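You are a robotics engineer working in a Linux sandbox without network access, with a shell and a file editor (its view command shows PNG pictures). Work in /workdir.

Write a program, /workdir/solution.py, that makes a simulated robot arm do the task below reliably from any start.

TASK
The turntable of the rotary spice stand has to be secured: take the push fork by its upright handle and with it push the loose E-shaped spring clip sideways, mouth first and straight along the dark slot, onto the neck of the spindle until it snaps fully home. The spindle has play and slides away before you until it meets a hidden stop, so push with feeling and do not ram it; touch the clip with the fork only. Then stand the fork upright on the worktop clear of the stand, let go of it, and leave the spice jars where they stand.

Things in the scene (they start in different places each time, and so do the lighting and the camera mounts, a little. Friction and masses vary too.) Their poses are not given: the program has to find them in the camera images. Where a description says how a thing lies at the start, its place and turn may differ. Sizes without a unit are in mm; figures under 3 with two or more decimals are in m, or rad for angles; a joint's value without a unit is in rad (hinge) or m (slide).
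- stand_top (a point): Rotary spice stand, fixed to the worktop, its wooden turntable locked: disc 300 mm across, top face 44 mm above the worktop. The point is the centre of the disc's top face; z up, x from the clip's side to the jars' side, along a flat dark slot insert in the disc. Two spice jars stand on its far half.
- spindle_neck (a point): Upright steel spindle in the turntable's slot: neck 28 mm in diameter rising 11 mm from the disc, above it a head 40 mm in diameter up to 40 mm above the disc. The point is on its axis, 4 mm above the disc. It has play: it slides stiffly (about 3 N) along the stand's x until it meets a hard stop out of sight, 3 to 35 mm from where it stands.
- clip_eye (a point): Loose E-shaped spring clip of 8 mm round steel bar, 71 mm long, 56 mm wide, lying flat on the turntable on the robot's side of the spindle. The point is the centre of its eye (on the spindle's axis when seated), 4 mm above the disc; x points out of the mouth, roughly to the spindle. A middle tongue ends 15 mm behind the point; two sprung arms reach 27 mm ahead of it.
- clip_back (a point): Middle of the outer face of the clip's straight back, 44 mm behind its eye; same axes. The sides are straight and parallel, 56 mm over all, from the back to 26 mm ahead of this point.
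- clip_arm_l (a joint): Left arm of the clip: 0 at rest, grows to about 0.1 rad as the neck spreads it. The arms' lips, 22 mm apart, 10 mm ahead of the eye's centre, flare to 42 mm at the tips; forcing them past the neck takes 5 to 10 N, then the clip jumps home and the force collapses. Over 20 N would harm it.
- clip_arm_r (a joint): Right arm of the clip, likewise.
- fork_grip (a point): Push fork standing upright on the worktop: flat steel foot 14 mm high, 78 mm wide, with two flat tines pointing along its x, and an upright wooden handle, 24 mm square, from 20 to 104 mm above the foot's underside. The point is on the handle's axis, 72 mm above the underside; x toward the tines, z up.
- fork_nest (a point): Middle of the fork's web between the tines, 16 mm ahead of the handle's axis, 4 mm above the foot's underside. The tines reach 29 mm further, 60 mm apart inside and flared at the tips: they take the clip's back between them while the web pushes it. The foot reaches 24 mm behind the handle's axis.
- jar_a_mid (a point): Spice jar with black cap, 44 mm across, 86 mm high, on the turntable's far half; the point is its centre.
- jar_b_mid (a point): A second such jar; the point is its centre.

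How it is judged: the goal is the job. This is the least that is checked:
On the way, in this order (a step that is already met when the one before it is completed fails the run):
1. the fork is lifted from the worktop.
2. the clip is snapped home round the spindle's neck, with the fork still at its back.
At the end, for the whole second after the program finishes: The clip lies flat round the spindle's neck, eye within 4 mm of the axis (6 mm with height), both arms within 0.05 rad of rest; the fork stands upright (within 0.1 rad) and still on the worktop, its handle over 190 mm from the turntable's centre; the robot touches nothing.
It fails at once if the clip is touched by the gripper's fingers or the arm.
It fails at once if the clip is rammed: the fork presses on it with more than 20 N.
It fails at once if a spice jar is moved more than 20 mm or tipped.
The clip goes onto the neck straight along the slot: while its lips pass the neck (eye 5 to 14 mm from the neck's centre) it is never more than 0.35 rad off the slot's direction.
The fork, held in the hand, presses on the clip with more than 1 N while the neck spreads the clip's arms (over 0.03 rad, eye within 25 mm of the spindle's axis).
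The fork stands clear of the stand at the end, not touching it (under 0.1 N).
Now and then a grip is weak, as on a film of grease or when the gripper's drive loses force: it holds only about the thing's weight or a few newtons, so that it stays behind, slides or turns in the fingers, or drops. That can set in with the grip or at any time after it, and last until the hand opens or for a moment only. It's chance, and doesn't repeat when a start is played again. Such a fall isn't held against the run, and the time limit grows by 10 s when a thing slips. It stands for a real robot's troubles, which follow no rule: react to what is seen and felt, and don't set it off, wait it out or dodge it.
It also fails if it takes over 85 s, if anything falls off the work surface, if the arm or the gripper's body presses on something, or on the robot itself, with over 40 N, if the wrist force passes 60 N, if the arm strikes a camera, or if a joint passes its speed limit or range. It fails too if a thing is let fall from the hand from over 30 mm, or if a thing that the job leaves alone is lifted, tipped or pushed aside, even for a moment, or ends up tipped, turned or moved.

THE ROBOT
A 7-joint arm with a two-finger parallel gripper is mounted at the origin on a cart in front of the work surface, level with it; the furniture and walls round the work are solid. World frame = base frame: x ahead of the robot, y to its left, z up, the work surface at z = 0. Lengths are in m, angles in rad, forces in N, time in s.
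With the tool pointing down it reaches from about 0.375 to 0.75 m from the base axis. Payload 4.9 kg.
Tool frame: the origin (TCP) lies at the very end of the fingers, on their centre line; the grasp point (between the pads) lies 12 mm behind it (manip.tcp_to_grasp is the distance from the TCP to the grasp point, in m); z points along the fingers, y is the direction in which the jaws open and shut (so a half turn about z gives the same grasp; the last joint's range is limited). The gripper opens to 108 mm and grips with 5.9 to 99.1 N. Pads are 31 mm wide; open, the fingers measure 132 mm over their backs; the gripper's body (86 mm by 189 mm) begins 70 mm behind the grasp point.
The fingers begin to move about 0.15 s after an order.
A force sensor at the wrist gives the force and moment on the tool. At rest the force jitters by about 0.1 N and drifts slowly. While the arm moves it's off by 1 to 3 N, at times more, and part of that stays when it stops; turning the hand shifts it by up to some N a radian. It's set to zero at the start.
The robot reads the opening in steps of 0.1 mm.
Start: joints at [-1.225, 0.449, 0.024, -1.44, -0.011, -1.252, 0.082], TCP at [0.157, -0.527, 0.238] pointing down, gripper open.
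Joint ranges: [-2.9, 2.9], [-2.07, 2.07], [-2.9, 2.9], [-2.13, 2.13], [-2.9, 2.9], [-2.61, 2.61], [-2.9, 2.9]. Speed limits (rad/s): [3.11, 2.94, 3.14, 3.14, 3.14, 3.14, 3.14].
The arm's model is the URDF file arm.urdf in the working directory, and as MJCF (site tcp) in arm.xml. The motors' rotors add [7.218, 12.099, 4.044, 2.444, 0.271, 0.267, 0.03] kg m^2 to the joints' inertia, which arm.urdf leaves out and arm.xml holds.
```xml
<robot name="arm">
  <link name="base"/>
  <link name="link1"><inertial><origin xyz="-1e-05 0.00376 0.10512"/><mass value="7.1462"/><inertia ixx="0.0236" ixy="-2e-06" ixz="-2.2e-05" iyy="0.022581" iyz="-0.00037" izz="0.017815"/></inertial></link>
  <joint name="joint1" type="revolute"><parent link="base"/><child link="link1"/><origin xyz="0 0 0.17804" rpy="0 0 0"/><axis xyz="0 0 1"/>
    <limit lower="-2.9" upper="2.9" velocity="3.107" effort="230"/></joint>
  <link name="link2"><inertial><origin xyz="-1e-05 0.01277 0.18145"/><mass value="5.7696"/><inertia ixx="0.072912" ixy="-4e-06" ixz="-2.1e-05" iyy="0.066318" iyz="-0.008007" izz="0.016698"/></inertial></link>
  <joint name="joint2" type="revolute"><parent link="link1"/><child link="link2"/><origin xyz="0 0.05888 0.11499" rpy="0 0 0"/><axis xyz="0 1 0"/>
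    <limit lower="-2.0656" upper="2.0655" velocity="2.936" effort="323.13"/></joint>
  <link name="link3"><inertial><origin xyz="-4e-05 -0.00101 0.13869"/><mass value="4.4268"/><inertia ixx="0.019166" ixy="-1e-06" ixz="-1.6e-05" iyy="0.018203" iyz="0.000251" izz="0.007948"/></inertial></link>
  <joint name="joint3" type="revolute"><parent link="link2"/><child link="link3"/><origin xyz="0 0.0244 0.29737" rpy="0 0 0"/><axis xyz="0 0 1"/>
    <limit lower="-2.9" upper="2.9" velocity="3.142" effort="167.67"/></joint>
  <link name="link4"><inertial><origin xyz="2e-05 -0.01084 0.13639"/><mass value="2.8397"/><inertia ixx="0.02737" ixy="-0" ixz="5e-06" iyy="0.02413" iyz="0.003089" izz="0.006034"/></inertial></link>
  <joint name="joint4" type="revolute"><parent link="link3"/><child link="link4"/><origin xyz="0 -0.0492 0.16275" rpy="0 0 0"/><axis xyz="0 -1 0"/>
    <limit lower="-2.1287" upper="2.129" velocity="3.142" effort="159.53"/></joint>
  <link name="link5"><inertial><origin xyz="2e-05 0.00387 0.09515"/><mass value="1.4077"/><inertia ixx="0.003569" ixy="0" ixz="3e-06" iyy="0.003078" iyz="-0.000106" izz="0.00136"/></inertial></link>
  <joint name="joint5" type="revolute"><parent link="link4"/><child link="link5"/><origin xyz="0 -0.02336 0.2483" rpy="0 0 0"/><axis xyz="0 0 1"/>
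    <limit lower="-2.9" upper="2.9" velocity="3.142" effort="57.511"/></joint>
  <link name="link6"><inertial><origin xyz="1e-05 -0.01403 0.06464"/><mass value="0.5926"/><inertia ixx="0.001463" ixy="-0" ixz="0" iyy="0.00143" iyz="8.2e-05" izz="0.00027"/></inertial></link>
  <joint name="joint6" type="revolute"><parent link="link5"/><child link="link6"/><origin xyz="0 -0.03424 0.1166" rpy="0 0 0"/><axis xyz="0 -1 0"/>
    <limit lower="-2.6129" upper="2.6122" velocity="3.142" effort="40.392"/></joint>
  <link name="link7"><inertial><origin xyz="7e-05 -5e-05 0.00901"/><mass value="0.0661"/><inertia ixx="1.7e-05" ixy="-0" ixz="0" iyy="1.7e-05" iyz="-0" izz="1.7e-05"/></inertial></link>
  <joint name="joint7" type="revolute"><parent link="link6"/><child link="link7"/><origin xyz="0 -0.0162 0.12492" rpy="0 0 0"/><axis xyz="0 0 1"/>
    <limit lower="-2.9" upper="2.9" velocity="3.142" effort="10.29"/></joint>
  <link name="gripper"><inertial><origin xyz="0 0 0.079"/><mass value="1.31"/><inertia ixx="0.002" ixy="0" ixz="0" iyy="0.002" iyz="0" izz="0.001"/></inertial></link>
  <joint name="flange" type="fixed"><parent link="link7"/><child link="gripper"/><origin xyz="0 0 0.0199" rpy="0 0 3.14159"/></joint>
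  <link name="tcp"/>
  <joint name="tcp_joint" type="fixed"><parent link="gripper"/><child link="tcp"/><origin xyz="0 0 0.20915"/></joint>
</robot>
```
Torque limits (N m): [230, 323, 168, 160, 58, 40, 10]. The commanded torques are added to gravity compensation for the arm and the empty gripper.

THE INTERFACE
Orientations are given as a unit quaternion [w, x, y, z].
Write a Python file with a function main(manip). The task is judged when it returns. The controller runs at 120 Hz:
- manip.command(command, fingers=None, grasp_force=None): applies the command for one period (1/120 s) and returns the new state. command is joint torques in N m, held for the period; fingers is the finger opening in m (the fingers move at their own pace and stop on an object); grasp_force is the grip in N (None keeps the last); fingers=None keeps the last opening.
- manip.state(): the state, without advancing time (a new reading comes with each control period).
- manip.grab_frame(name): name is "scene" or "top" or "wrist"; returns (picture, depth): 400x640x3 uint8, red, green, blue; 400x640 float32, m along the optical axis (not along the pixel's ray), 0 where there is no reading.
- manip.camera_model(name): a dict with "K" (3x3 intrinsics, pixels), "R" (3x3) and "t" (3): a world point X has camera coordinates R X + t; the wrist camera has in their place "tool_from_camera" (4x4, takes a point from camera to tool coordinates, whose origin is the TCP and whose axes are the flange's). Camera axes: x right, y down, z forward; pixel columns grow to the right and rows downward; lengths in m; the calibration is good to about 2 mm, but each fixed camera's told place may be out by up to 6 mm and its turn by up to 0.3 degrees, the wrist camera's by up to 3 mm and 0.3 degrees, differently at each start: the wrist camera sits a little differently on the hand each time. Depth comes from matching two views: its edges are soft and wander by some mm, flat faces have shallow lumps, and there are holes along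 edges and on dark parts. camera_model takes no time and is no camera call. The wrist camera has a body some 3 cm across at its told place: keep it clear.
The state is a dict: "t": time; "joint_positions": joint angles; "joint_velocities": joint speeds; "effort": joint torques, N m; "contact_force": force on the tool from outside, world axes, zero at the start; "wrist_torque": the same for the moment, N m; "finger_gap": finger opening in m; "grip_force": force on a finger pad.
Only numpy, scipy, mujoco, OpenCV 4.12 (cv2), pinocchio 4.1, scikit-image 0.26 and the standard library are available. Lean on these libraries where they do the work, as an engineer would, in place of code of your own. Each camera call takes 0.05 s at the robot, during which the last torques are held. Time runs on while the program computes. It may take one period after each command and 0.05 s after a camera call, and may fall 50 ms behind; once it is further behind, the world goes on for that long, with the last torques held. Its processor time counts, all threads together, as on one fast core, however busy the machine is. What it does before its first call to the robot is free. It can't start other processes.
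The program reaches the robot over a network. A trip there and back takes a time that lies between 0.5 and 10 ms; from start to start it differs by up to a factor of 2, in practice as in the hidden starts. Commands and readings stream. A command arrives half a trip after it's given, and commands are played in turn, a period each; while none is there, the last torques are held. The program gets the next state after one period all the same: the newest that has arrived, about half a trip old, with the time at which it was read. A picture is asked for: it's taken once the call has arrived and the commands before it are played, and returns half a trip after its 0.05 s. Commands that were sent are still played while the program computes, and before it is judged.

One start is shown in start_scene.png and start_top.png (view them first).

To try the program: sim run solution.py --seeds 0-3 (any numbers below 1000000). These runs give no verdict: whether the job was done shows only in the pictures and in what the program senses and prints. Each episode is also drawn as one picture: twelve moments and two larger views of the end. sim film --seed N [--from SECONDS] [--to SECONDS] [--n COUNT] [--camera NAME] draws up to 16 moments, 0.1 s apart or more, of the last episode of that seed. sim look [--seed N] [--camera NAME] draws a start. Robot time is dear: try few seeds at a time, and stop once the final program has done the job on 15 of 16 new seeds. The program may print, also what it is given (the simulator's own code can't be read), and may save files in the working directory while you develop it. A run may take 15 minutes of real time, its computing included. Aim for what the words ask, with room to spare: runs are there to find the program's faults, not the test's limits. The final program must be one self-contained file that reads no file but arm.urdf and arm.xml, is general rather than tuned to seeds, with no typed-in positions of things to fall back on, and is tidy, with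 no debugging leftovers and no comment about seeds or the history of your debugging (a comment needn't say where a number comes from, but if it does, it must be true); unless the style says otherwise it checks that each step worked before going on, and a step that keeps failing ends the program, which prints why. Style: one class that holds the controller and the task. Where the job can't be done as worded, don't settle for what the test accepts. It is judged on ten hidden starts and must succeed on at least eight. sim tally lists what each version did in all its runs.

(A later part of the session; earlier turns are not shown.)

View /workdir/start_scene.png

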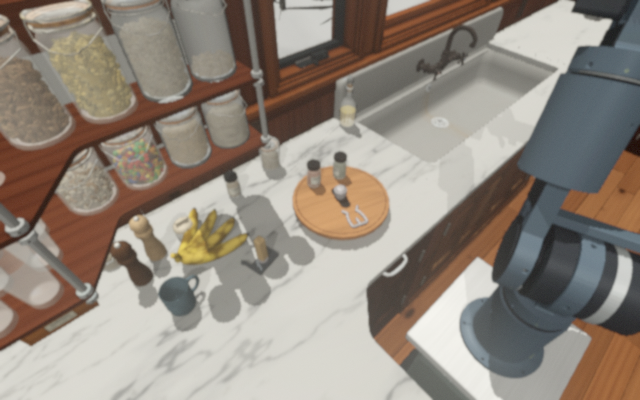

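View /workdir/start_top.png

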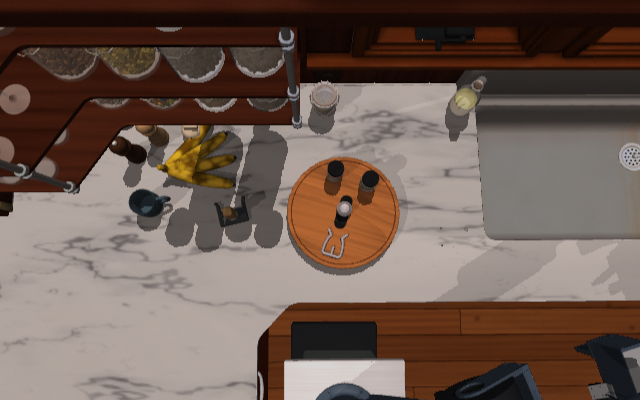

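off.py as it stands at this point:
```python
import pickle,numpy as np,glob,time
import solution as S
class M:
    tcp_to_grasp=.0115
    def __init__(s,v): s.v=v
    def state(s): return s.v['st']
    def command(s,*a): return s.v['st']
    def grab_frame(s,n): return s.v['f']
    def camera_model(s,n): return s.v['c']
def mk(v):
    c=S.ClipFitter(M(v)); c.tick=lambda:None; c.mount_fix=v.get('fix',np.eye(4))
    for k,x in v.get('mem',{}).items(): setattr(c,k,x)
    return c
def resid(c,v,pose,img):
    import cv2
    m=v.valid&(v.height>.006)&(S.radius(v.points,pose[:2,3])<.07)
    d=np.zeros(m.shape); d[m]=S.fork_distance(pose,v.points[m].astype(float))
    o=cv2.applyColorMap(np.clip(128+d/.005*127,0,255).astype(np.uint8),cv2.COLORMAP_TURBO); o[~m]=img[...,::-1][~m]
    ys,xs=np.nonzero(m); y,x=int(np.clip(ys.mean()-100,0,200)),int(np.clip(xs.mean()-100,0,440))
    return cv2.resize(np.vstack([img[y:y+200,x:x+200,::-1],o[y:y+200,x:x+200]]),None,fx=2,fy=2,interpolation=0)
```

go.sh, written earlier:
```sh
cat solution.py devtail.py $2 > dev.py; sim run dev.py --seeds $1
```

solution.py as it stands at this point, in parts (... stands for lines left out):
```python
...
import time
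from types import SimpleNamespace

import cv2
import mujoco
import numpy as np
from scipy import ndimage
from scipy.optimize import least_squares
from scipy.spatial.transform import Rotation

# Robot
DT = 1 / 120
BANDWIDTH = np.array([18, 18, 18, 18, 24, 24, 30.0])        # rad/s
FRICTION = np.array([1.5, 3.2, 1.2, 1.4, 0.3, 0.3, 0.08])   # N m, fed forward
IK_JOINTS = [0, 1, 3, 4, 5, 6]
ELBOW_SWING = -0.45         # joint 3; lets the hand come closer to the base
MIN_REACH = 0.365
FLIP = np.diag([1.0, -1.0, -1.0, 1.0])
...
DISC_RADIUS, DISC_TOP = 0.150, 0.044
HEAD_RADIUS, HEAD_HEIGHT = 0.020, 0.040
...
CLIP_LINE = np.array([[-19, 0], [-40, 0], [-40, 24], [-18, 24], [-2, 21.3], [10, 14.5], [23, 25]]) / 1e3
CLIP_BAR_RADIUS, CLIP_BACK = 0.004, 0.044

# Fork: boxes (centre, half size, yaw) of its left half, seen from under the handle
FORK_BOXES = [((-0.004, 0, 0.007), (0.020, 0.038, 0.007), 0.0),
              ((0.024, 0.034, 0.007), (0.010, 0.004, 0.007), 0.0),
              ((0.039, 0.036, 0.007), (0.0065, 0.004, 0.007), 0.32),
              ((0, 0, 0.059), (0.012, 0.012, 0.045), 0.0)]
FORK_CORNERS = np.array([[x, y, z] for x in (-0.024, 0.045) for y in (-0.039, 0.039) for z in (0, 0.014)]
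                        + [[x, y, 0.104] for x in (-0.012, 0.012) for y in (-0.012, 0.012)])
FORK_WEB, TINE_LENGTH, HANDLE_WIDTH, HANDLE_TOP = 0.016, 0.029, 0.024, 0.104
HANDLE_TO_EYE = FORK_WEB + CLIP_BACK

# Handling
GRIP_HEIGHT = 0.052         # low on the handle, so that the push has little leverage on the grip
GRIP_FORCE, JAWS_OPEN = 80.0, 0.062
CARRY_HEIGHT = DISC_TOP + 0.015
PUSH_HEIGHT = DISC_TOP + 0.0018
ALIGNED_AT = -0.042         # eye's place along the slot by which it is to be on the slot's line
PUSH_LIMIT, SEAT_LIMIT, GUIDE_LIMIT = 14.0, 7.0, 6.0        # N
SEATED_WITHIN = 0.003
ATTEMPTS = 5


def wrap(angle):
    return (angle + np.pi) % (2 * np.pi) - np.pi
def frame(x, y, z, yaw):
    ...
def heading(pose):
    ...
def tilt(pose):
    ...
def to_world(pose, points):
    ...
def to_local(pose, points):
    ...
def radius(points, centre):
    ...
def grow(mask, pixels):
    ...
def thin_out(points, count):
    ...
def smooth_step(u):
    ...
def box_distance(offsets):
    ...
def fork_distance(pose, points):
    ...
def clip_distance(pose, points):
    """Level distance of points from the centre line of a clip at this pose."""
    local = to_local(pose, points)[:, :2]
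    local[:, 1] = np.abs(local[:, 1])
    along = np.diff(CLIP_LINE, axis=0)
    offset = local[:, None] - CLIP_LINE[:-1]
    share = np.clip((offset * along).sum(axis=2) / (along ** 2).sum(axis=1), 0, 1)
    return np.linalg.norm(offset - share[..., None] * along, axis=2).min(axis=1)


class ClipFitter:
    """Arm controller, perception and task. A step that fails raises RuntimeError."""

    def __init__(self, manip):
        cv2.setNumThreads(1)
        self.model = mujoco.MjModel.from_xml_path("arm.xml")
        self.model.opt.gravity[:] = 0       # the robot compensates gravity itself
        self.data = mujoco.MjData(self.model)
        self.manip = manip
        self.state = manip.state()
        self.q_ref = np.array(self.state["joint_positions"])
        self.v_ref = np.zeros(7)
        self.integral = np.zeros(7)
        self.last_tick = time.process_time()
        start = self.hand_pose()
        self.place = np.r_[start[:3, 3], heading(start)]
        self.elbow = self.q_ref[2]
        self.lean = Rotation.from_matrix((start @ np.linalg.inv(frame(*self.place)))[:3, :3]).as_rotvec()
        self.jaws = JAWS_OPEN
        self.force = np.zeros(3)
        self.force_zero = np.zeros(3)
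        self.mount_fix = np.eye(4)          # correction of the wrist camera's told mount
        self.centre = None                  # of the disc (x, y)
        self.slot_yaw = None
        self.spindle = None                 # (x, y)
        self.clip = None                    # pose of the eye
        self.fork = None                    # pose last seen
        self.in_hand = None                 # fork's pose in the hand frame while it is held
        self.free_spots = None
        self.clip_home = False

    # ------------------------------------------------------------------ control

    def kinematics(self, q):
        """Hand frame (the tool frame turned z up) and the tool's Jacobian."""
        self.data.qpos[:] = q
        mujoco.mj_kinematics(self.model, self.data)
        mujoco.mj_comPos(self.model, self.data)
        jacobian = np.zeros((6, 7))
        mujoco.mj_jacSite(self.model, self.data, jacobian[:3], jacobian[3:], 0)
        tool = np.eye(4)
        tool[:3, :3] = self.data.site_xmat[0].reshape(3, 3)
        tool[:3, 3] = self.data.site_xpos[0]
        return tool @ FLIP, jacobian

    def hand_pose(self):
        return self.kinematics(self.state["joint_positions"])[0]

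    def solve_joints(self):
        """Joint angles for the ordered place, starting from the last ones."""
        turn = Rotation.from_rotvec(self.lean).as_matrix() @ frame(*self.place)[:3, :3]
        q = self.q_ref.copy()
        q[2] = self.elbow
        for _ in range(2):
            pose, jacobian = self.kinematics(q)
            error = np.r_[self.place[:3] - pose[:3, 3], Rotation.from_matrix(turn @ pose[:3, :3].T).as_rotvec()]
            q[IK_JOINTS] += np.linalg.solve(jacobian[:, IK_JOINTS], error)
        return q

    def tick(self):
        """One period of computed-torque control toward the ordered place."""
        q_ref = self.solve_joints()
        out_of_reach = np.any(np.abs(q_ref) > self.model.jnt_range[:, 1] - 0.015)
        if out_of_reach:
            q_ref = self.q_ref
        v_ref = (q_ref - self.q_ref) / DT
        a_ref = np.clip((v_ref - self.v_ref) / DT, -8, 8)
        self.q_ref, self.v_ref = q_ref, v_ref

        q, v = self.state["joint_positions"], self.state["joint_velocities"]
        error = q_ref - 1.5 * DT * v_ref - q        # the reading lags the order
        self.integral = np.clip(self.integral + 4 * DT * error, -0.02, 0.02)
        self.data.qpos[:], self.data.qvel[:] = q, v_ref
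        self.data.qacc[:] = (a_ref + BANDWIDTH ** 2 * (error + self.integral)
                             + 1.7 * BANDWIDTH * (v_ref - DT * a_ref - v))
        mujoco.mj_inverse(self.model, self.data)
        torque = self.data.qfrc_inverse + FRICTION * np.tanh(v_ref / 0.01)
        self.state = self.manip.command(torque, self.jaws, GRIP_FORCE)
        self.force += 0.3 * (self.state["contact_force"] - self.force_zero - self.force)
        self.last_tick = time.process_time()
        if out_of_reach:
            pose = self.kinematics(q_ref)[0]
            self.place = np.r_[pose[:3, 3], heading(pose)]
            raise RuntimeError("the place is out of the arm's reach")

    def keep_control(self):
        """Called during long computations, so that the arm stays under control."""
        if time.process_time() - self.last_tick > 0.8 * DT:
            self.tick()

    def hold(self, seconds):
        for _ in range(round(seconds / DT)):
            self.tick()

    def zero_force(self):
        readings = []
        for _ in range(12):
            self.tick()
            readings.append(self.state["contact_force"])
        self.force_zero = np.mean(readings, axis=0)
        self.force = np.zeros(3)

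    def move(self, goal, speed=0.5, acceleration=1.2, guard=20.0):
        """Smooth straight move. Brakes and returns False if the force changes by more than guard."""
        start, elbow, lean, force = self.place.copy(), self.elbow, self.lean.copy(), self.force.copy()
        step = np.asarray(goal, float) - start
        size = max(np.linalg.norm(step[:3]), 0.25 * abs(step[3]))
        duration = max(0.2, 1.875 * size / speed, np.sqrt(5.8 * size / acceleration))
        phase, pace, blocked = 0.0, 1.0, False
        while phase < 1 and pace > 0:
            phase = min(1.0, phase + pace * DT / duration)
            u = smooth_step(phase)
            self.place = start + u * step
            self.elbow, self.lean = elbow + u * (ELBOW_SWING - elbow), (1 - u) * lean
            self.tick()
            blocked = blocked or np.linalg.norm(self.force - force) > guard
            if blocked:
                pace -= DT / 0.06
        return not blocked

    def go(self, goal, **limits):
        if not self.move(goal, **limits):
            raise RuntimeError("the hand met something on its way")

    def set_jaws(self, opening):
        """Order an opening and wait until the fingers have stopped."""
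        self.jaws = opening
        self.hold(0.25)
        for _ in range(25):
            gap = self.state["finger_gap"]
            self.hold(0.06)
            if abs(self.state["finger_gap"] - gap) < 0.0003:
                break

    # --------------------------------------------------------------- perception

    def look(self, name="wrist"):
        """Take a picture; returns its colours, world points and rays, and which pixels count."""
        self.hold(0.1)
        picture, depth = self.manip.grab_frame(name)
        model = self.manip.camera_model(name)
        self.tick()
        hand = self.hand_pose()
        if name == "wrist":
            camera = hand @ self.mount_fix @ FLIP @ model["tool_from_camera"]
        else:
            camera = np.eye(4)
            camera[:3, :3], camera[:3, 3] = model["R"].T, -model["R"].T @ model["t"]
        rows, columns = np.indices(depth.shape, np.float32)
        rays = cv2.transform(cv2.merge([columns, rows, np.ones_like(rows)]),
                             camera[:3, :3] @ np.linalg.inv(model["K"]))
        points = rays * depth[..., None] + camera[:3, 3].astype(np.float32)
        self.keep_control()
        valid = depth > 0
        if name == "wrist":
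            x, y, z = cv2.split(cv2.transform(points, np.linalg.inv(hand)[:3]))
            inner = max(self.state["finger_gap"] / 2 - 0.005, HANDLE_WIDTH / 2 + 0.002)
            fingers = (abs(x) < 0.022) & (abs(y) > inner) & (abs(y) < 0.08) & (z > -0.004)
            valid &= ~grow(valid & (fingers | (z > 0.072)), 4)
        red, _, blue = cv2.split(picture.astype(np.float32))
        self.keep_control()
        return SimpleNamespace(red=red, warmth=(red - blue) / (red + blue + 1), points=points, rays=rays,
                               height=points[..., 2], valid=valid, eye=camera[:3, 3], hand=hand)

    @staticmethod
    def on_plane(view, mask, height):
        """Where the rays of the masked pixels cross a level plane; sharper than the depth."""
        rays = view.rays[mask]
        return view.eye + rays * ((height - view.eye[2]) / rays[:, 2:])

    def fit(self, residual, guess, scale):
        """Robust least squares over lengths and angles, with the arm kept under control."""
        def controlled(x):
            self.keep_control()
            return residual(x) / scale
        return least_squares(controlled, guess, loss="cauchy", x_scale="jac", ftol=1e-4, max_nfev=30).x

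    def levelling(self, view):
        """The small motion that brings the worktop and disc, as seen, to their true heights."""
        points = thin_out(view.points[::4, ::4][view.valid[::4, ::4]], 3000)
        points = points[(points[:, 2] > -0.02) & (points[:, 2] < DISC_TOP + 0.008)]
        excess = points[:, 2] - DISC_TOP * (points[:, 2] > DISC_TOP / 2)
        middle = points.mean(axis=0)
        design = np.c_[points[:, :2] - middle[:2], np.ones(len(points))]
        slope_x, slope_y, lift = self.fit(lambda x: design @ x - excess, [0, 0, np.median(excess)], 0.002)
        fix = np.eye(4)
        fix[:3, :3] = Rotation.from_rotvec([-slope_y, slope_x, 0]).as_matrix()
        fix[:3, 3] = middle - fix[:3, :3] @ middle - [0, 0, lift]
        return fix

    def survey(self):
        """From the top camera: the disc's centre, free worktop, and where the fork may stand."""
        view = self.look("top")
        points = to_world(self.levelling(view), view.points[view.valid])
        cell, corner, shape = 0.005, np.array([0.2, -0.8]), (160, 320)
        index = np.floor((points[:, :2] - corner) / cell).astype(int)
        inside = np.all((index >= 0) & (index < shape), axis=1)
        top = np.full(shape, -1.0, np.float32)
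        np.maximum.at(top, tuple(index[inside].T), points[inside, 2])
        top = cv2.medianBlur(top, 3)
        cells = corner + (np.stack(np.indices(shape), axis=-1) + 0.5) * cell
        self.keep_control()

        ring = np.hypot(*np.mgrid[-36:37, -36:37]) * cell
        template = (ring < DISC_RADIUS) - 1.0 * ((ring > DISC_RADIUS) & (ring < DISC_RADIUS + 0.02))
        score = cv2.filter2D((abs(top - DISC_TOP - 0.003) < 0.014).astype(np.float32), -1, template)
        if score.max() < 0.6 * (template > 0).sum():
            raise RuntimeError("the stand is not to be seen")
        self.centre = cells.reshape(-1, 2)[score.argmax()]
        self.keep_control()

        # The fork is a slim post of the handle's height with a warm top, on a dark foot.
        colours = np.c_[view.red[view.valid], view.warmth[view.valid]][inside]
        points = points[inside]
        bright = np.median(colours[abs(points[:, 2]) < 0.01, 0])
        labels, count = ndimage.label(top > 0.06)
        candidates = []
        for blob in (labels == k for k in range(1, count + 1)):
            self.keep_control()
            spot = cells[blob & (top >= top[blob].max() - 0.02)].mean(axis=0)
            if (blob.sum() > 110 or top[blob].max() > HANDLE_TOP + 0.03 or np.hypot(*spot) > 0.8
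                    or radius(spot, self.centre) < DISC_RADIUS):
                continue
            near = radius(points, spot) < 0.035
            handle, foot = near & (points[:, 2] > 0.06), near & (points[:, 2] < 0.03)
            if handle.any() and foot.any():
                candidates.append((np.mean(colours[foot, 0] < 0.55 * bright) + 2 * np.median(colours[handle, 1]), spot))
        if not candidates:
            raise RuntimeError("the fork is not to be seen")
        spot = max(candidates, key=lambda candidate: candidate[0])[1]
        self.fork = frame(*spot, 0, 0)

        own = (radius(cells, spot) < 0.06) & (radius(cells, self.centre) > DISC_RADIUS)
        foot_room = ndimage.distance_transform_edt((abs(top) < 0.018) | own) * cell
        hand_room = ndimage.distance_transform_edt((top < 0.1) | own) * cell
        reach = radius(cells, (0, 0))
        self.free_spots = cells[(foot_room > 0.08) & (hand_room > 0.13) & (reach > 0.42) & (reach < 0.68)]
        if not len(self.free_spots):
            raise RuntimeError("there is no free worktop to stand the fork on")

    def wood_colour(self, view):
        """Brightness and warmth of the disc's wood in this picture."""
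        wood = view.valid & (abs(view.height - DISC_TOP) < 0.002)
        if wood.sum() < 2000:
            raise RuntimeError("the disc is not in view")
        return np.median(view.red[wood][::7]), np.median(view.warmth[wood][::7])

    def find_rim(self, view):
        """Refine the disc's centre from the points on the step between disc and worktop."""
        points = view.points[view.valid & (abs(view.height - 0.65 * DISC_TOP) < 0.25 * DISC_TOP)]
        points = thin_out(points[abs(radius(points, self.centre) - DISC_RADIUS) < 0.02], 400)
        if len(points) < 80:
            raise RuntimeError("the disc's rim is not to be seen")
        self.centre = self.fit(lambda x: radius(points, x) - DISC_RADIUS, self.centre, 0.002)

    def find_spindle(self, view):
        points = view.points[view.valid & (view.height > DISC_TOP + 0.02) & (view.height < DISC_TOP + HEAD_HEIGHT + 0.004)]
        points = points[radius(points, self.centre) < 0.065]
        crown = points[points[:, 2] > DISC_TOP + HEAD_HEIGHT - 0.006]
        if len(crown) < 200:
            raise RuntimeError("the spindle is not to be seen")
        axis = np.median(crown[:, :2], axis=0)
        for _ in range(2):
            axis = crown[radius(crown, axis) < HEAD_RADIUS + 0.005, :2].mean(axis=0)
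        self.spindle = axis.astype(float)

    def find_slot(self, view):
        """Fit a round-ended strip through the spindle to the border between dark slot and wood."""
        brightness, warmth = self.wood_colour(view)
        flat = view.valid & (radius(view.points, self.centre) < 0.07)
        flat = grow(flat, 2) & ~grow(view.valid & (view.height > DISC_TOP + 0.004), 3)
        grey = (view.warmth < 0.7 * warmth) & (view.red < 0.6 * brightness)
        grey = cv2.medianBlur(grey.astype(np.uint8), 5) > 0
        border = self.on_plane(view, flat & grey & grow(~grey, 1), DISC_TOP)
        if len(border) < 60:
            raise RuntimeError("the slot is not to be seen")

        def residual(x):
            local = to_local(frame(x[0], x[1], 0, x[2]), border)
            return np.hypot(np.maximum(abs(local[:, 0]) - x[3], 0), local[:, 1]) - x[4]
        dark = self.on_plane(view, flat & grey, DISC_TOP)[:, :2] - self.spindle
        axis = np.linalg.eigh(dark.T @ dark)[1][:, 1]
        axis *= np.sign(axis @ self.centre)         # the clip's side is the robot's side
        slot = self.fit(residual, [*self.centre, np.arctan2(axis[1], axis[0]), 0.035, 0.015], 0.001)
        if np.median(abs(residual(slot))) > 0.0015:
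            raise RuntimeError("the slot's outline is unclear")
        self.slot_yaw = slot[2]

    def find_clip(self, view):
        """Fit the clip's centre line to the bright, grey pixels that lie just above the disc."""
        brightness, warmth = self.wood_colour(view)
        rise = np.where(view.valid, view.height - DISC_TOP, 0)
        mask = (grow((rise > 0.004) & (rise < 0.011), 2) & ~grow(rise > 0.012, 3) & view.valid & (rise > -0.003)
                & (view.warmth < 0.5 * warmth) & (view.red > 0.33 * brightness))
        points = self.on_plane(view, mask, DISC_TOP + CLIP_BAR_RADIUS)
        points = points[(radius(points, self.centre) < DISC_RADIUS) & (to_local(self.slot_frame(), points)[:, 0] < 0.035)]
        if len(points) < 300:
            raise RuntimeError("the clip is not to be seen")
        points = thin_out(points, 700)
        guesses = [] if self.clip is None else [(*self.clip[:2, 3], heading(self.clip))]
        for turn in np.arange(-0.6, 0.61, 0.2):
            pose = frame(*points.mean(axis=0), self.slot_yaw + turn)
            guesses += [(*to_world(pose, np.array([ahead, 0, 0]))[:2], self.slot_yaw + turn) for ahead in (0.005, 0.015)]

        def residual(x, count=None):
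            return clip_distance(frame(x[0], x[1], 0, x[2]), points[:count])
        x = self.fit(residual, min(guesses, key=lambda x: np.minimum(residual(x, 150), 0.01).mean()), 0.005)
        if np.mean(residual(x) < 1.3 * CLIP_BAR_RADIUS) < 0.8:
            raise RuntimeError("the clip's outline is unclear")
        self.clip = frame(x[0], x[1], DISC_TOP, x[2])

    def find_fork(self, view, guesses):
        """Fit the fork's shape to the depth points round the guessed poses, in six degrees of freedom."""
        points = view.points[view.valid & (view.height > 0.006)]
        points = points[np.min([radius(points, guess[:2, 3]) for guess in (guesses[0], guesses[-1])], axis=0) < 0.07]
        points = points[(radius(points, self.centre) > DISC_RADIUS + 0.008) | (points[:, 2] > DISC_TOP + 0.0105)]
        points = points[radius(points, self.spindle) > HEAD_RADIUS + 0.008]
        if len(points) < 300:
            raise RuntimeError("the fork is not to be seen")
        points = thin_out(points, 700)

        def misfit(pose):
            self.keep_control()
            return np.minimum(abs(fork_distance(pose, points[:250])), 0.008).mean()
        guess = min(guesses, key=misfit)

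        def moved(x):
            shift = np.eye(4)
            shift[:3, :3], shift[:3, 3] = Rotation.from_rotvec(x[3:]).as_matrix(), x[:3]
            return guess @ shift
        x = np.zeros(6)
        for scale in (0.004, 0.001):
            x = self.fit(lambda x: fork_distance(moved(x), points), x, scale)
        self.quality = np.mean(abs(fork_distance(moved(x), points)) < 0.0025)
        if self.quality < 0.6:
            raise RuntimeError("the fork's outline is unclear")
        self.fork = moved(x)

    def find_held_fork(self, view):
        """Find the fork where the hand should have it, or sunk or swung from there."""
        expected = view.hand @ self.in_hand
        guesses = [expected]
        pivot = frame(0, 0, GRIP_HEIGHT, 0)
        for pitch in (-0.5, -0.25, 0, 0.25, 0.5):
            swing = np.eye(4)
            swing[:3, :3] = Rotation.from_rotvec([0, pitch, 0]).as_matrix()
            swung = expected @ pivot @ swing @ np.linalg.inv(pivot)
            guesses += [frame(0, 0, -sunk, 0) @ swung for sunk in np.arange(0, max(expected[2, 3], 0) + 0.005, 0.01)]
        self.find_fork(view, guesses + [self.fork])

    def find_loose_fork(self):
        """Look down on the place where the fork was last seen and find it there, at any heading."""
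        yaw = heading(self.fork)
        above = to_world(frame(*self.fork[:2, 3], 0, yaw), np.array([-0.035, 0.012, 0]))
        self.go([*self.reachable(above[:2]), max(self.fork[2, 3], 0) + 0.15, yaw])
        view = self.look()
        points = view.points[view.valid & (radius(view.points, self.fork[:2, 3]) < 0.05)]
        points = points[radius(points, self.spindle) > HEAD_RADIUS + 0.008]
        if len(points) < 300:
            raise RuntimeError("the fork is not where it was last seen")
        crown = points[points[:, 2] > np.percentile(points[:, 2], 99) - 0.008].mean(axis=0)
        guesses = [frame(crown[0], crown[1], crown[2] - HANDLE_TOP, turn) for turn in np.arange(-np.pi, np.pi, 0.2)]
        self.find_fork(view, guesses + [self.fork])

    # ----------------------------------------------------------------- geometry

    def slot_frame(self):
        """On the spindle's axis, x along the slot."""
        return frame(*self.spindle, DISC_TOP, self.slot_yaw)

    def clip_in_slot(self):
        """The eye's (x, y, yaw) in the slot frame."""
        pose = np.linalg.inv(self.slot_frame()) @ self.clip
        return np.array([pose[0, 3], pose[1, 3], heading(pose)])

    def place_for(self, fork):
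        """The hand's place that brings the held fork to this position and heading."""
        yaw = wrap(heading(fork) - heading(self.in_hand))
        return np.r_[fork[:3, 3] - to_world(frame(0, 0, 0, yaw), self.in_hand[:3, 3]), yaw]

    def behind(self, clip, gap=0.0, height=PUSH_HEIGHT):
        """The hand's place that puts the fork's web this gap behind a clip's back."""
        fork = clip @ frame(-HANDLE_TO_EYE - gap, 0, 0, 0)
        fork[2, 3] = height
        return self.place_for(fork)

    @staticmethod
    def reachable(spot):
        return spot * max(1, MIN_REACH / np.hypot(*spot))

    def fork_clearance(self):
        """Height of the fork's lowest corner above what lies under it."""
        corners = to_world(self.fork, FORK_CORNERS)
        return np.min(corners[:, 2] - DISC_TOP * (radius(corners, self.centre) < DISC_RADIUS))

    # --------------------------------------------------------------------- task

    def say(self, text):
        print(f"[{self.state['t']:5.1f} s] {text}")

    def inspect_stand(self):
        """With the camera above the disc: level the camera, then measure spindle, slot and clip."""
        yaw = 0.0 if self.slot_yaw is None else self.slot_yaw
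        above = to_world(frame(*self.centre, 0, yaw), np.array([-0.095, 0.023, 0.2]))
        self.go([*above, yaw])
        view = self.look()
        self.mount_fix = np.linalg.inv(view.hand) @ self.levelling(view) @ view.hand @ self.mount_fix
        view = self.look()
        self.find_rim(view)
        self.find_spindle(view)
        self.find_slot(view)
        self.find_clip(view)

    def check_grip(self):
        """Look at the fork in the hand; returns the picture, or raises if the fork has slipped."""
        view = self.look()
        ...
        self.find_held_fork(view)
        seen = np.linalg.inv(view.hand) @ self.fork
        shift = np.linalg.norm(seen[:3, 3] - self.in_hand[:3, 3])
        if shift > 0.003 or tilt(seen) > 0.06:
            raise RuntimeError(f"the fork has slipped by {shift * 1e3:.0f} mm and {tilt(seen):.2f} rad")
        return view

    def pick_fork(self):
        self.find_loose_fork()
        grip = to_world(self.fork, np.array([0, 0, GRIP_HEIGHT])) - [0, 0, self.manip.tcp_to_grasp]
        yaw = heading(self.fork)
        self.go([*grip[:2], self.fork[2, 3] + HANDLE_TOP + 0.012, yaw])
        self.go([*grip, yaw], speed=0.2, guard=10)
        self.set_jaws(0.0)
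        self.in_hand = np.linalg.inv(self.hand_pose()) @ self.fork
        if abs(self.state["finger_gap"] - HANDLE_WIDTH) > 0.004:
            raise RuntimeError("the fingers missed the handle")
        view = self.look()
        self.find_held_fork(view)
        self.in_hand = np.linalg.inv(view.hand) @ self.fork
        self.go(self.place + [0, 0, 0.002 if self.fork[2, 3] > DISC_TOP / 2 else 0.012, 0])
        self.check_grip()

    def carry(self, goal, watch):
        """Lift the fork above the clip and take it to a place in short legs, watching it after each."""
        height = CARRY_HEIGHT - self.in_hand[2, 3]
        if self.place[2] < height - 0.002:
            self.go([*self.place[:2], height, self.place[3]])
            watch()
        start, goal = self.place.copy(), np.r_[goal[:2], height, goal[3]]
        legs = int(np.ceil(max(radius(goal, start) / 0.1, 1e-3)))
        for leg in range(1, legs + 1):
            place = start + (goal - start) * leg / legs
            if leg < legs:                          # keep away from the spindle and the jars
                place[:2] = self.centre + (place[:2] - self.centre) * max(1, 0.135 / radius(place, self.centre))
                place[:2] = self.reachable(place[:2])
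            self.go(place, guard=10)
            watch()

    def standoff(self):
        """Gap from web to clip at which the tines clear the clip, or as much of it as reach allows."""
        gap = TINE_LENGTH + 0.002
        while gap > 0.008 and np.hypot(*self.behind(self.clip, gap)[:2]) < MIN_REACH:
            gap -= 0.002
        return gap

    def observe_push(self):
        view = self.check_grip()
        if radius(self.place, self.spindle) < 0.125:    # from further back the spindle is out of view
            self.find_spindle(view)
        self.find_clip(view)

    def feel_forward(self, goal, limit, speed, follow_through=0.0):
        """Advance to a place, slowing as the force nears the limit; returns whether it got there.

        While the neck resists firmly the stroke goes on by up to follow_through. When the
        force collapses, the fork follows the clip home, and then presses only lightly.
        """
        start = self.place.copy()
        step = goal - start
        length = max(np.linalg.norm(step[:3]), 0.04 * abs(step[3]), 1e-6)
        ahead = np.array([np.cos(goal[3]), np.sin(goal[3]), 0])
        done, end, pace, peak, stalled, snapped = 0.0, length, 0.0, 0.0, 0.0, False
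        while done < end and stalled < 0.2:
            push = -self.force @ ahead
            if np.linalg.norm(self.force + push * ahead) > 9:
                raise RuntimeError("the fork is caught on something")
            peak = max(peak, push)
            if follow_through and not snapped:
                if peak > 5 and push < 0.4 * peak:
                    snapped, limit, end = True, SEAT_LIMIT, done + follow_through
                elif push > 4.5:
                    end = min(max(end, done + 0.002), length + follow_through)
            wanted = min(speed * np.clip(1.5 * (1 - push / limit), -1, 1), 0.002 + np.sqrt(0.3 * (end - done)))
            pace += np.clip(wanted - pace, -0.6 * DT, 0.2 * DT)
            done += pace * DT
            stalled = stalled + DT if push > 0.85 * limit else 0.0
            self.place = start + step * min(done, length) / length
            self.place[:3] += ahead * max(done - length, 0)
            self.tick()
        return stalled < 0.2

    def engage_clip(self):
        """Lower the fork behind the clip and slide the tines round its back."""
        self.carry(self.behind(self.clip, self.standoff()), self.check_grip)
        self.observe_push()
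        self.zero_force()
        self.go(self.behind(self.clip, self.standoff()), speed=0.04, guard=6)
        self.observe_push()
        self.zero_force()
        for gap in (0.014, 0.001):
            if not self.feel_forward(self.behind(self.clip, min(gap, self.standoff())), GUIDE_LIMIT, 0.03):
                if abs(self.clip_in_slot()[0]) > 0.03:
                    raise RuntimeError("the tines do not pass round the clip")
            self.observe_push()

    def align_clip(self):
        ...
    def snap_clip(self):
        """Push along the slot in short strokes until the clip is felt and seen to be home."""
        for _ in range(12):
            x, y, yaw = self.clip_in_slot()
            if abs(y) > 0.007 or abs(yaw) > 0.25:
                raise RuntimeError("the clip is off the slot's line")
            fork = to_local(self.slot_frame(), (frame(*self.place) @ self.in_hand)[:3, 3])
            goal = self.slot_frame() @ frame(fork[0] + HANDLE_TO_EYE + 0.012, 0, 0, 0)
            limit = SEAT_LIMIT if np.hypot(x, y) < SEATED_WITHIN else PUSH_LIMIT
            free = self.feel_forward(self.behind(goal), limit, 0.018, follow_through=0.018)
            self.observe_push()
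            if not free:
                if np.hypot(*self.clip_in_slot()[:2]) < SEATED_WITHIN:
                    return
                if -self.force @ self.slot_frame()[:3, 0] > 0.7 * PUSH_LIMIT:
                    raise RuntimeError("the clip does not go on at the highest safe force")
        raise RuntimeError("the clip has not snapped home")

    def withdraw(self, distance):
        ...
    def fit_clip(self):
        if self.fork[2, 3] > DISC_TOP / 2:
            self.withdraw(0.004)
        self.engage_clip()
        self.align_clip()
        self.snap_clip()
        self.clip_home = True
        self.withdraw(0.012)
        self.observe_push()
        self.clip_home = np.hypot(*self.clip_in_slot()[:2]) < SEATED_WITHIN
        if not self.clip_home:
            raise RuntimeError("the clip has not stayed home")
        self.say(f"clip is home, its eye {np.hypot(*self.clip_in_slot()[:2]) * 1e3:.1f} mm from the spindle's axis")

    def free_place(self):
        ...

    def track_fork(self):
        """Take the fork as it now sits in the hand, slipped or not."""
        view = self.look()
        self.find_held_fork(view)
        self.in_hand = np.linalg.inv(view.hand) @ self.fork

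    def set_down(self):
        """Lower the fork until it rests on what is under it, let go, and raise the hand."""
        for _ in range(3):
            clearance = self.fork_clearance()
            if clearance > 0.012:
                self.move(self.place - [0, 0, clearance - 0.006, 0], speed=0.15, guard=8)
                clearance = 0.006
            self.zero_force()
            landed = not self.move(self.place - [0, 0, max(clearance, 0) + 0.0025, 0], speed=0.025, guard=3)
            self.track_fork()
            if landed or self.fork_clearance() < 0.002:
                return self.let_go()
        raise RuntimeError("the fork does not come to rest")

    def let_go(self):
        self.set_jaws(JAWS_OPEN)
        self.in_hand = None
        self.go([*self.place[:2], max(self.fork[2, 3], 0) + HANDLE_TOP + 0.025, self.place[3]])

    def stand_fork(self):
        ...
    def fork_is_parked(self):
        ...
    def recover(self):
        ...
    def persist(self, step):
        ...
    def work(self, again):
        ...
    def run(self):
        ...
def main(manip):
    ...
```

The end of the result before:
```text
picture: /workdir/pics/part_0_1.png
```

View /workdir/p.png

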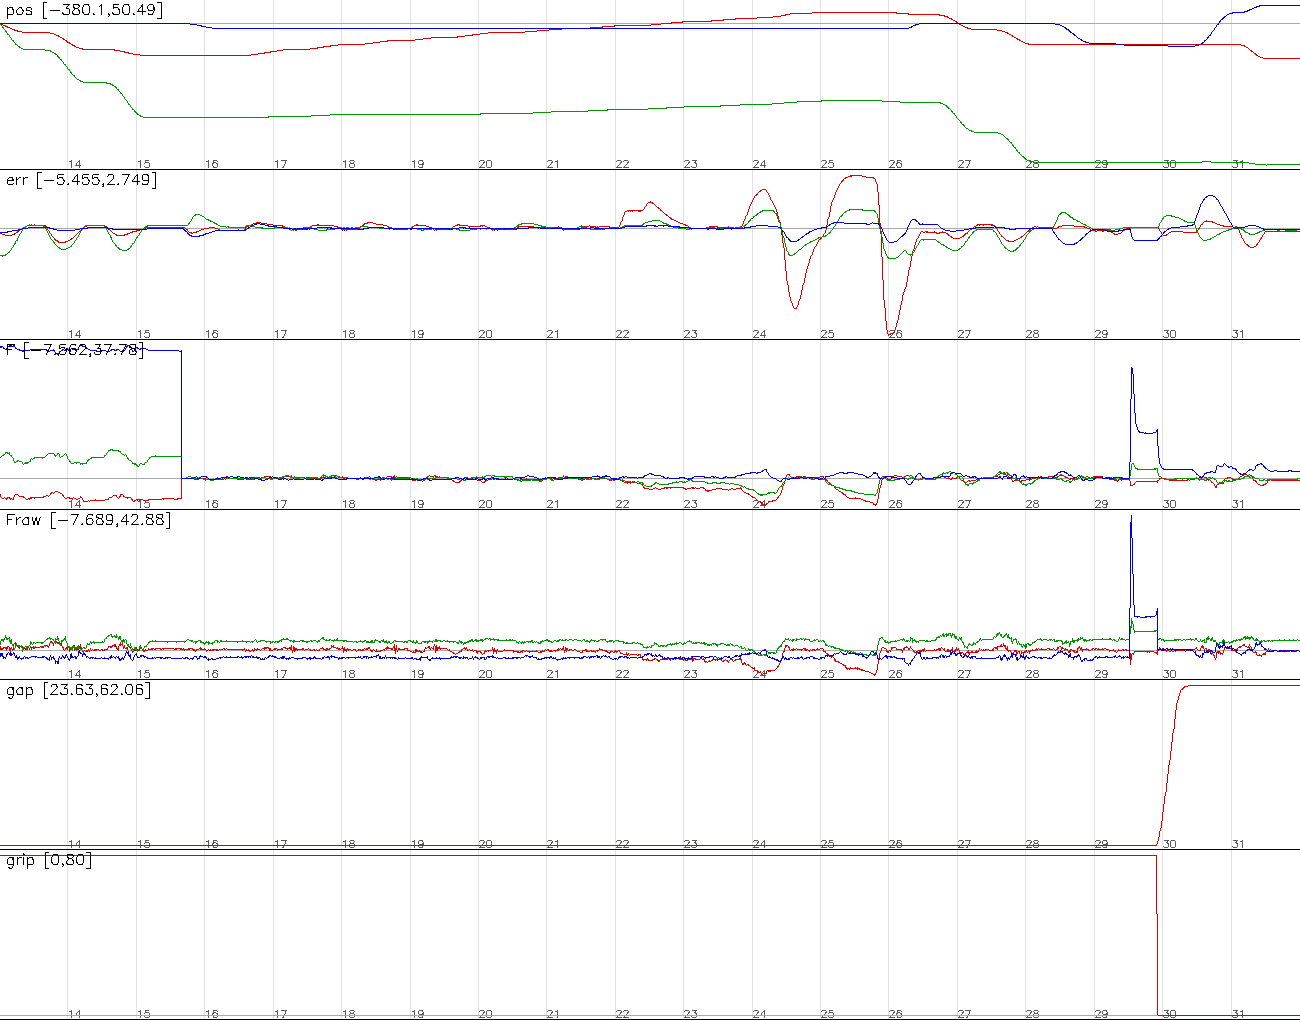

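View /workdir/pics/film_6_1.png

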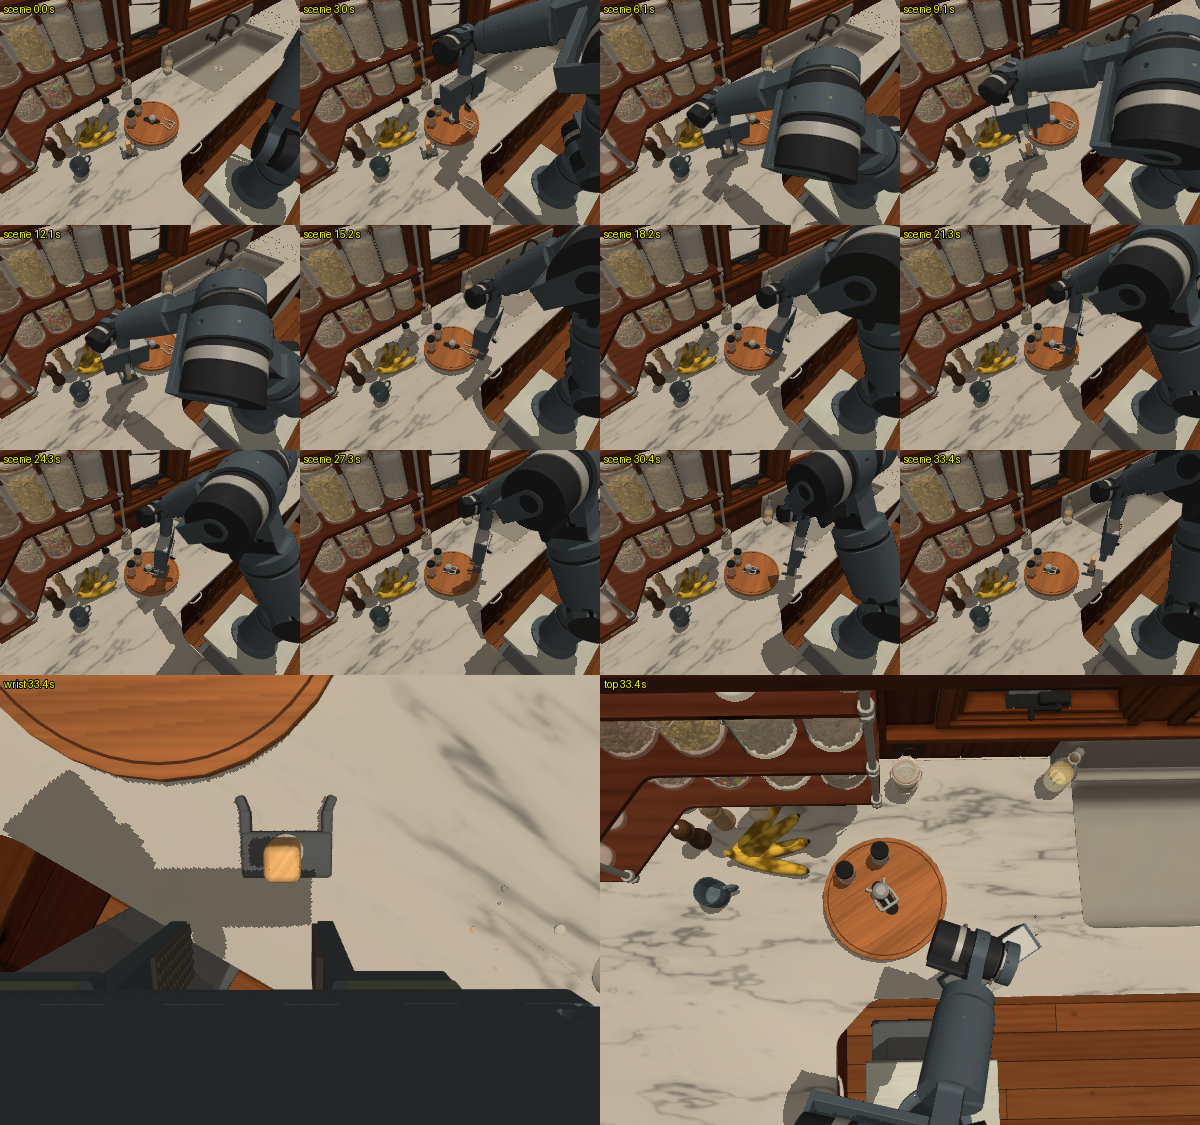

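```bash
cd /workdir; python - <<'E'
s=open('solution.py').read()
def rep(a,b):
    global s
    assert s.count(a)==1,(s.count(a),a); s=s.replace(a,b)
def between(a,b,new):
    global s
    i=s.index(a); j=s.index(b,i); s=s[:i]+new+s[j:]
rep('''FORK_CORNERS = np.array([[x, y, z] for x in (-0.024, 0.045) for y in (-0.039, 0.039) for z in (0, 0.014)]
                        + [[x, y, 0.104] for x in (-0.012, 0.012) for y in (-0.012, 0.012)])
''','''FORK_OUTLINE = np.array([[x, y, z] for x in (-0.024, 0.016) for y in (-0.039, 0, 0.039) for z in (0, 0.014)]
                        + [[0.045, y, z] for y in (-0.042, 0.042) for z in (0, 0.014)]
                        + [[x, y, 0.104] for x in (-0.012, 0.012) for y in (-0.012, 0.012)])
''')
s=s.replace('FORK_CORNERS','FORK_OUTLINE')
rep("14.0, 7.0, 6.0 ","15.0, 7.0, 6.0 ")
rep('''        self.free_spots = None
''','''        self.free_spots = None              # (x, y) where the fork may be stood
        self.clutter = None                 # (x, y) covered by other things
''')
between('    def move(self','    def set_jaws','''    def move(self, goal, speed=0.5, acceleration=1.2, guard=15.0):
        """Smooth straight move. Brakes and returns False if the force changes by more than guard."""
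        start, elbow, lean, force = self.place.copy(), self.elbow, self.lean.copy(), self.force.copy()
        step = np.asarray(goal, float) - start
        size = max(np.linalg.norm(step[:3]), 0.25 * abs(step[3]))
        duration = max(0.2, 1.875 * size / speed, np.sqrt(5.8 * size / acceleration))
        phase, pace, blocked = 0.0, 1.0, False
        while phase < 1 and pace > 0:
            phase = min(1.0, phase + pace * DT / duration)
            u = smooth_step(phase)
            self.place = start + u * step
            self.elbow, self.lean = elbow + u * (ELBOW_SWING - elbow), (1 - u) * lean
            self.tick()
            blocked = blocked or np.linalg.norm(self.force - force) > guard
            if blocked:
                pace -= DT / 0.06
        return not blocked

    def go(self, goal, **limits):
        """Move through what should be free space; on meeting something, back off and fail."""
        start = self.place.copy()
        if not self.move(goal, **limits):
            back = start - self.place
            self.move(self.place + back * min(1, 0.01 / max(np.linalg.norm(back[:3]), 1e-6)), guard=np.inf)
            raise RuntimeError("the hand met something on its way")

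    def touch_down(self, distance):
        """Creep down by at most this distance, until something is felt underneath."""
        self.zero_force()
        floor = self.place[2] - distance
        while self.place[2] > floor and self.force[2] < 3:
            self.place[2] -= 0.004 * DT
            self.tick()

''')
rep('''        reach = radius(cells, (0, 0))
''','''        self.clutter = cells[(top > 0.018) & ~own & (radius(cells, self.centre) > DISC_RADIUS + 0.015)]
        reach = radius(cells, (0, 0))
''')
between('    def find_spindle','    def find_slot','''    def find_spindle(self, view):
        """The spindle's axis is the middle of its head's top; kept as it was if that is not fully in view."""
        crown = (view.valid & (abs(view.height - DISC_TOP - HEAD_HEIGHT) < 0.006)
                 & (radius(view.points, self.centre if self.spindle is None else self.spindle) < 0.05))
        if crown.sum() < 300 or crown[:3].sum() > 5:
            if self.spindle is None:
                raise RuntimeError("the spindle is not to be seen")
            return
        points = view.points[crown][:, :2].astype(float)
        axis = np.median(points, axis=0)
        for _ in range(2):
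            axis = points[radius(points, axis) < HEAD_RADIUS + 0.004].mean(axis=0)
        self.spindle = axis

''')
rep('''        if radius(self.place, self.spindle) < 0.125:    # from further back the spindle is out of view
            self.find_spindle(view)
''','''        self.find_spindle(view)
''')
between('    def fork_clearance','    # ------------------------------------------------------------'+'--------- task','''    def fork_clearance(self):
        """Height of the fork's lowest point above what lies under it."""
        outline = to_world(self.fork, FORK_OUTLINE)
        over_disc = (radius(outline, self.centre) < DISC_RADIUS) & (outline[:, 2] > DISC_TOP - 0.008)
        over_clip = over_disc & (clip_distance(self.clip, outline) < CLIP_BAR_RADIUS)
        return np.min(outline[:, 2] - DISC_TOP * over_disc - 2 * CLIP_BAR_RADIUS * over_clip)

    def way_out(self):
        """The level shift that takes the fork's foot from under the disc's edge, away from other things."""
        outline = to_world(self.fork, FORK_OUTLINE)
        low = outline[outline[:, 2] < DISC_TOP - 0.008, :2]
        if not len(low) or radius(low, self.centre).min() > DISC_RADIUS + 0.007:
            return np.zeros(2)
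        shifts = np.mgrid[-12:13, -12:13].reshape(2, -1).T * 0.005
        shifted = low + shifts[:, None]
        room = KDTree(self.clutter).query(shifted)[0].min(axis=1)
        cost = np.hypot(*shifts.T) + 3 * np.maximum(0.02 - room, 0)
        cost[radius(shifted, self.centre).min(axis=1) < DISC_RADIUS + 0.008] = np.inf
        return shifts[cost.argmin()]

''')
rep("from scipy.spatial.transform","from scipy.spatial import KDTree\nfrom scipy.spatial.transform")
between('    def pick_fork','    def standoff','''    def pick_fork(self):
        """Grip the handle across, lift the fork just off its support, and check that it came along."""
        self.find_loose_fork()
        grip = to_world(self.fork, np.array([0, 0, GRIP_HEIGHT])) - [0, 0, self.manip.tcp_to_grasp]
        if radius(grip, self.centre) < DISC_RADIUS + 0.055:     # keep the finger tips above the disc
            grip[2] = max(grip[2], DISC_TOP + 0.006)
        yaw = heading(self.fork)
        self.go([*grip[:2], self.fork[2, 3] + HANDLE_TOP + 0.012, yaw])
        self.go([*grip, yaw], speed=0.15, guard=8)
        self.set_jaws(0.0)
        self.in_hand = np.linalg.inv(self.hand_pose()) @ self.fork
        if abs(self.state["finger_gap"] - HANDLE_WIDTH) > 0.004:
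            raise RuntimeError("the fingers missed the handle")
        self.track_fork()
        self.go(self.place + [0, 0, 0.002, 0])

    def carry(self, goal, watch):
        """Lift the fork above the clip and take it to a place in short legs, watching it after each."""
        shift = self.way_out()
        if shift.any():
            self.go(self.place + [*shift, 0, 0], speed=0.05, guard=8)
            watch()
        height = CARRY_HEIGHT - self.in_hand[2, 3]
        for rise, speed in ((0.012, 0.04), (np.inf, 0.15)):
            if self.place[2] < height - 0.002:
                self.go([*self.place[:2], min(height, self.place[2] + rise), self.place[3]], speed=speed, guard=8)
                watch()
        start, goal = self.place.copy(), np.r_[goal[:2], height, goal[3]]
        legs = max(1, int(np.ceil(radius(goal, start) / 0.08)))
        for leg in range(1, legs + 1):
            place = start + (goal - start) * leg / legs
            if leg < legs:                          # keep away from the spindle and the jars
                place[:2] = self.centre + (place[:2] - self.centre) * max(1, 0.135 / radius(place, self.centre))
                place[:2] = self.reachable(place[:2])
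            self.go(place, speed=0.2, guard=8)
            watch()

''')
rep('''self.standoff()), speed=0.04, guard=6)''','''self.standoff()), speed=0.025, guard=4)''')
rep('''        while done < end and stalled < 0.2:''','''        while done < end and stalled < 0.3:''')
rep('''push > 0.85 * limit''','''push > 0.9 * limit''')
rep('''        return stalled < 0.2
''','''        if stalled:                                 # ease off, or the position loop builds up more force
            lag = (self.place[:3] - self.hand_pose()[:3, 3]) @ ahead
            self.move(self.place - np.r_[ahead * (max(lag, 0) + 0.001), 0], guard=np.inf)
        return not stalled
''')
between('            if not free:','        raise RuntimeError("the clip has not snapped','''            if not free:
                if np.hypot(*self.clip_in_slot()[:2]) < SEATED_WITHIN:
                    return
                refusals += 1
                if refusals == 3:
                    raise RuntimeError("the clip does not go on at the highest safe force")
''')
rep('''        for _ in range(12):
            x, y, yaw''','''        refusals = 0
        for _ in range(12):
            x, y, yaw''')
rep("self.withdraw(0.012)","self.withdraw(TINE_LENGTH + 0.003)")
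between('    def set_down','    def let_go','''    def set_down(self):
        """Lower the fork until it is seen to rest on what is under it, let go, and raise the hand."""
        for _ in range(4):
            for margin, speed in ((0.012, 0.15), (0.002, 0.03)):
                if self.fork_clearance() > margin + 0.002:
                    self.move(self.place - [0, 0, self.fork_clearance() - margin, 0], speed=speed, guard=6)
                    self.track_fork()
            self.touch_down(np.clip(self.fork_clearance(), 0, 0.006) + 0.001)
            self.track_fork()
            if self.fork_clearance() < 0.0015:
                return self.let_go()
        raise RuntimeError("the fork does not come to rest")

''')
open('solution.py','w').write(s)
E
python - <<'E'
import sys; sys.path.insert(0,'/workdir')
from off import *
o=pickle.load(open(glob.glob('d/start*')[0],'rb'))
c=mk(dict(st=o['s']))
for sw in (0,-.45):
 for tgt in [(.36,.42,.04,.8),(.33,.42,.16,.8),(.55,.42,.04,-.8),(.42,.3,.04,.8),(.365,0,.085,.8),(.365,-.15,.085,-.8),(.36,0.3,.04,-.9),(.4,-.1,.04,.8)]:
    c.q_ref=o['s']['joint_positions'].copy(); p0=np.array([.157,-.527,.238,-1.28]); c.lean*=0
    for a,b in ((p0,np.array([.5,0,.2,0])),(np.array([.5,0,.2,0]),np.array(tgt))):
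      for u in np.linspace(0,1,60): c.place=a+u*(b-a); c.elbow=sw; c.q_ref=c.solve_joints()
    c.kinematics(c.q_ref); X=c.data.xpos; P=np.concatenate([np.linspace(X[i],X[i+1],10) for i in range(1,8)])
    print(sw,tgt,c.q_ref.round(2),np.linalg.norm(P-[.075,.5,.81],axis=1).min().round(3))
E
```

```text
0 (0.36, 0.42, 0.04, 0.8) [ 0.93  0.69  0.   -1.66  0.   -0.8   0.13] 0.302
0 (0.33, 0.42, 0.16, 0.8) [ 0.98  0.49  0.   -1.61  0.   -1.04  0.18] 0.292
0 (0.55, 0.42, 0.04, -0.8) [ 0.71  0.93  0.   -1.13  0.   -1.08  1.51] 0.383
0 (0.42, 0.3, 0.04, 0.8) [ 0.7   0.63  0.   -1.78 -0.   -0.73 -0.1 ] 0.351
0 (0.365, 0, 0.085, 0.8) [ 0.11  0.32  0.   -2.18  0.   -0.65 -0.69] 0.458
0 (0.365, -0.15, 0.085, -0.8) [-0.29  0.36  0.   -2.1  -0.   -0.68  0.51] 0.511
0 (0.36, 0.3, 0.04, -0.9) [ 0.78  0.56  0.   -1.93 -0.   -0.66  1.68] 0.338
0 (0.4, -0.1, 0.04, 0.8) [-0.15  0.48  0.   -2.09  0.   -0.57 -0.95] 0.51
-0.45 (0.36, 0.42, 0.04, 0.8) [ 1.2   0.83 -0.45 -1.53  0.43 -0.88 -0.2 ] 0.264
-0.45 (0.33, 0.42, 0.16, 0.8) [ 1.26  0.63 -0.45 -1.5   0.29 -1.09 -0.06] 0.264
-0.45 (0.55, 0.42, 0.04, -0.8) [ 0.89  1.07 -0.45 -1.    0.43 -1.15  1.28] 0.355
-0.45 (0.42, 0.3, 0.04, 0.8) [ 0.98  0.78 -0.45 -1.65  0.43 -0.82 -0.46] 0.29
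-0.45 (0.365, 0, 0.085, 0.8) [ 0.46  0.45 -0.45 -2.06  0.3  -0.69 -0.99] 0.402
-0.45 (0.365, -0.15, 0.085, -0.8) [ 0.05  0.5  -0.45 -1.98  0.32 -0.73  0.21] 0.475
-0.45 (0.36, 0.3, 0.04, -0.9) [ 1.08  0.71 -0.45 -1.79  0.43 -0.74  1.3 ] 0.279
-0.45 (0.4, -0.1, 0.04, 0.8) [ 0.17  0.63 -0.45 -1.96  0.43 -0.65 -1.35] 0.467
```

```bash
cd /workdir; sh go.sh 1,11,23,28 2>&1 || true
```

```text
seed 1: stopped at 43.75 s: the program stopped with an error, or used up its computing time (43.75 s)
  peaks (forces smoothed over 0.04 s; joint_speed as a share of its limit): {'wrist_N': 8.2, 'joint_speed': 0.55}
  printed:
    Traceback (most recent call last):
      File "/workdir/dev.py", line 809, in main
        ClipFitter(manip).run()
        ~~~~~~~~~~~~~~~~~~~~~^^
      File "/workdir/dev.py", line 840, in run
        print('tag',tag); open(f'd/{tag}.txt','w').write('\n'.join(s.E)+'\n'); pickle.dump((np.array(s.L),s.V),open(f'd/{tag}.pkl','wb'))
                                                                               ~~~~~~~~~~~^^^^^^^^^^^^^^^^^^^^^^^^^^^^^^^^^^^^^^^^^^^^^^^
    OSError: [Errno 27] File too large
    [ 22.1 s] attempt 1 failed: the fork has slipped by 11 mm and 0.07 rad
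    [ 36.4 s] clip is home, its eye 1.1 mm from the spindle's axis
    [ 43.5 s] done: the clip is home and the fork stands on the worktop
    tag 540_108_71047
seed 11: stopped at 43.47 s: the program stopped with an error, or used up its computing time (43.47 s)
  peaks (forces smoothed over 0.04 s; joint_speed as a share of its limit): {'wrist_N': 10.28, 'joint_speed': 0.48}
  printed:
    Traceback (most recent call last):
      File "/workdir/dev.py", line 809, in main
        ClipFitter(manip).run()
        ~~~~~~~~~~~~~~~~~~~~~^^
      File "/workdir/dev.py", line 840, in run
        print('tag',tag); open(f'd/{tag}.txt','w').write('\n'.join(s.E)+'\n'); pickle.dump((np.array(s.L),s.V),open(f'd/{tag}.pkl','wb'))
                                                                               ~~~~~~~~~~~^^^^^^^^^^^^^^^^^^^^^^^^^^^^^^^^^^^^^^^^^^^^^^^
    OSError: [Errno 27] File too large
    [ 22.4 s] attempt 1 failed: the fork is caught on something
    [ 35.8 s] clip is home, its eye 1.6 mm from the spindle's axis
    [ 43.2 s] done: the clip is home and the fork stands on the worktop
    tag 548_-173_99678
seed 23: ran (35.22 s, 0.05 s of it while the program computed)
  peaks (forces smoothed over 0.04 s; joint_speed as a share of its limit): {'wrist_N': 8.71, 'joint_speed': 0.44}
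  printed:
    [ 26.6 s] clip is home, its eye 1.5 mm from the spindle's axis
    [ 33.6 s] done: the clip is home and the fork stands on the worktop
    tag 630_-116_60335
seed 28: ran (32.42 s, 0.12 s of it while the program computed)
  peaks (forces smoothed over 0.04 s; joint_speed as a share of its limit): {'wrist_N': 8.13, 'joint_speed': 0.51}
  printed:
    [ 23.5 s] clip is home, its eye 1.4 mm from the spindle's axis
    [ 30.8 s] done: the clip is home and the fork stands on the worktop
    tag 557_-22_8902
seed 1 drawn, picture: /workdir/pics/film_10_1.png
seed 11 drawn, picture: /workdir/pics/film_10_11.png
seed 23 drawn, picture: /workdir/pics/film_10_23.png
seed 28 drawn, picture: /workdir/pics/film_10_28.png
4 run
```

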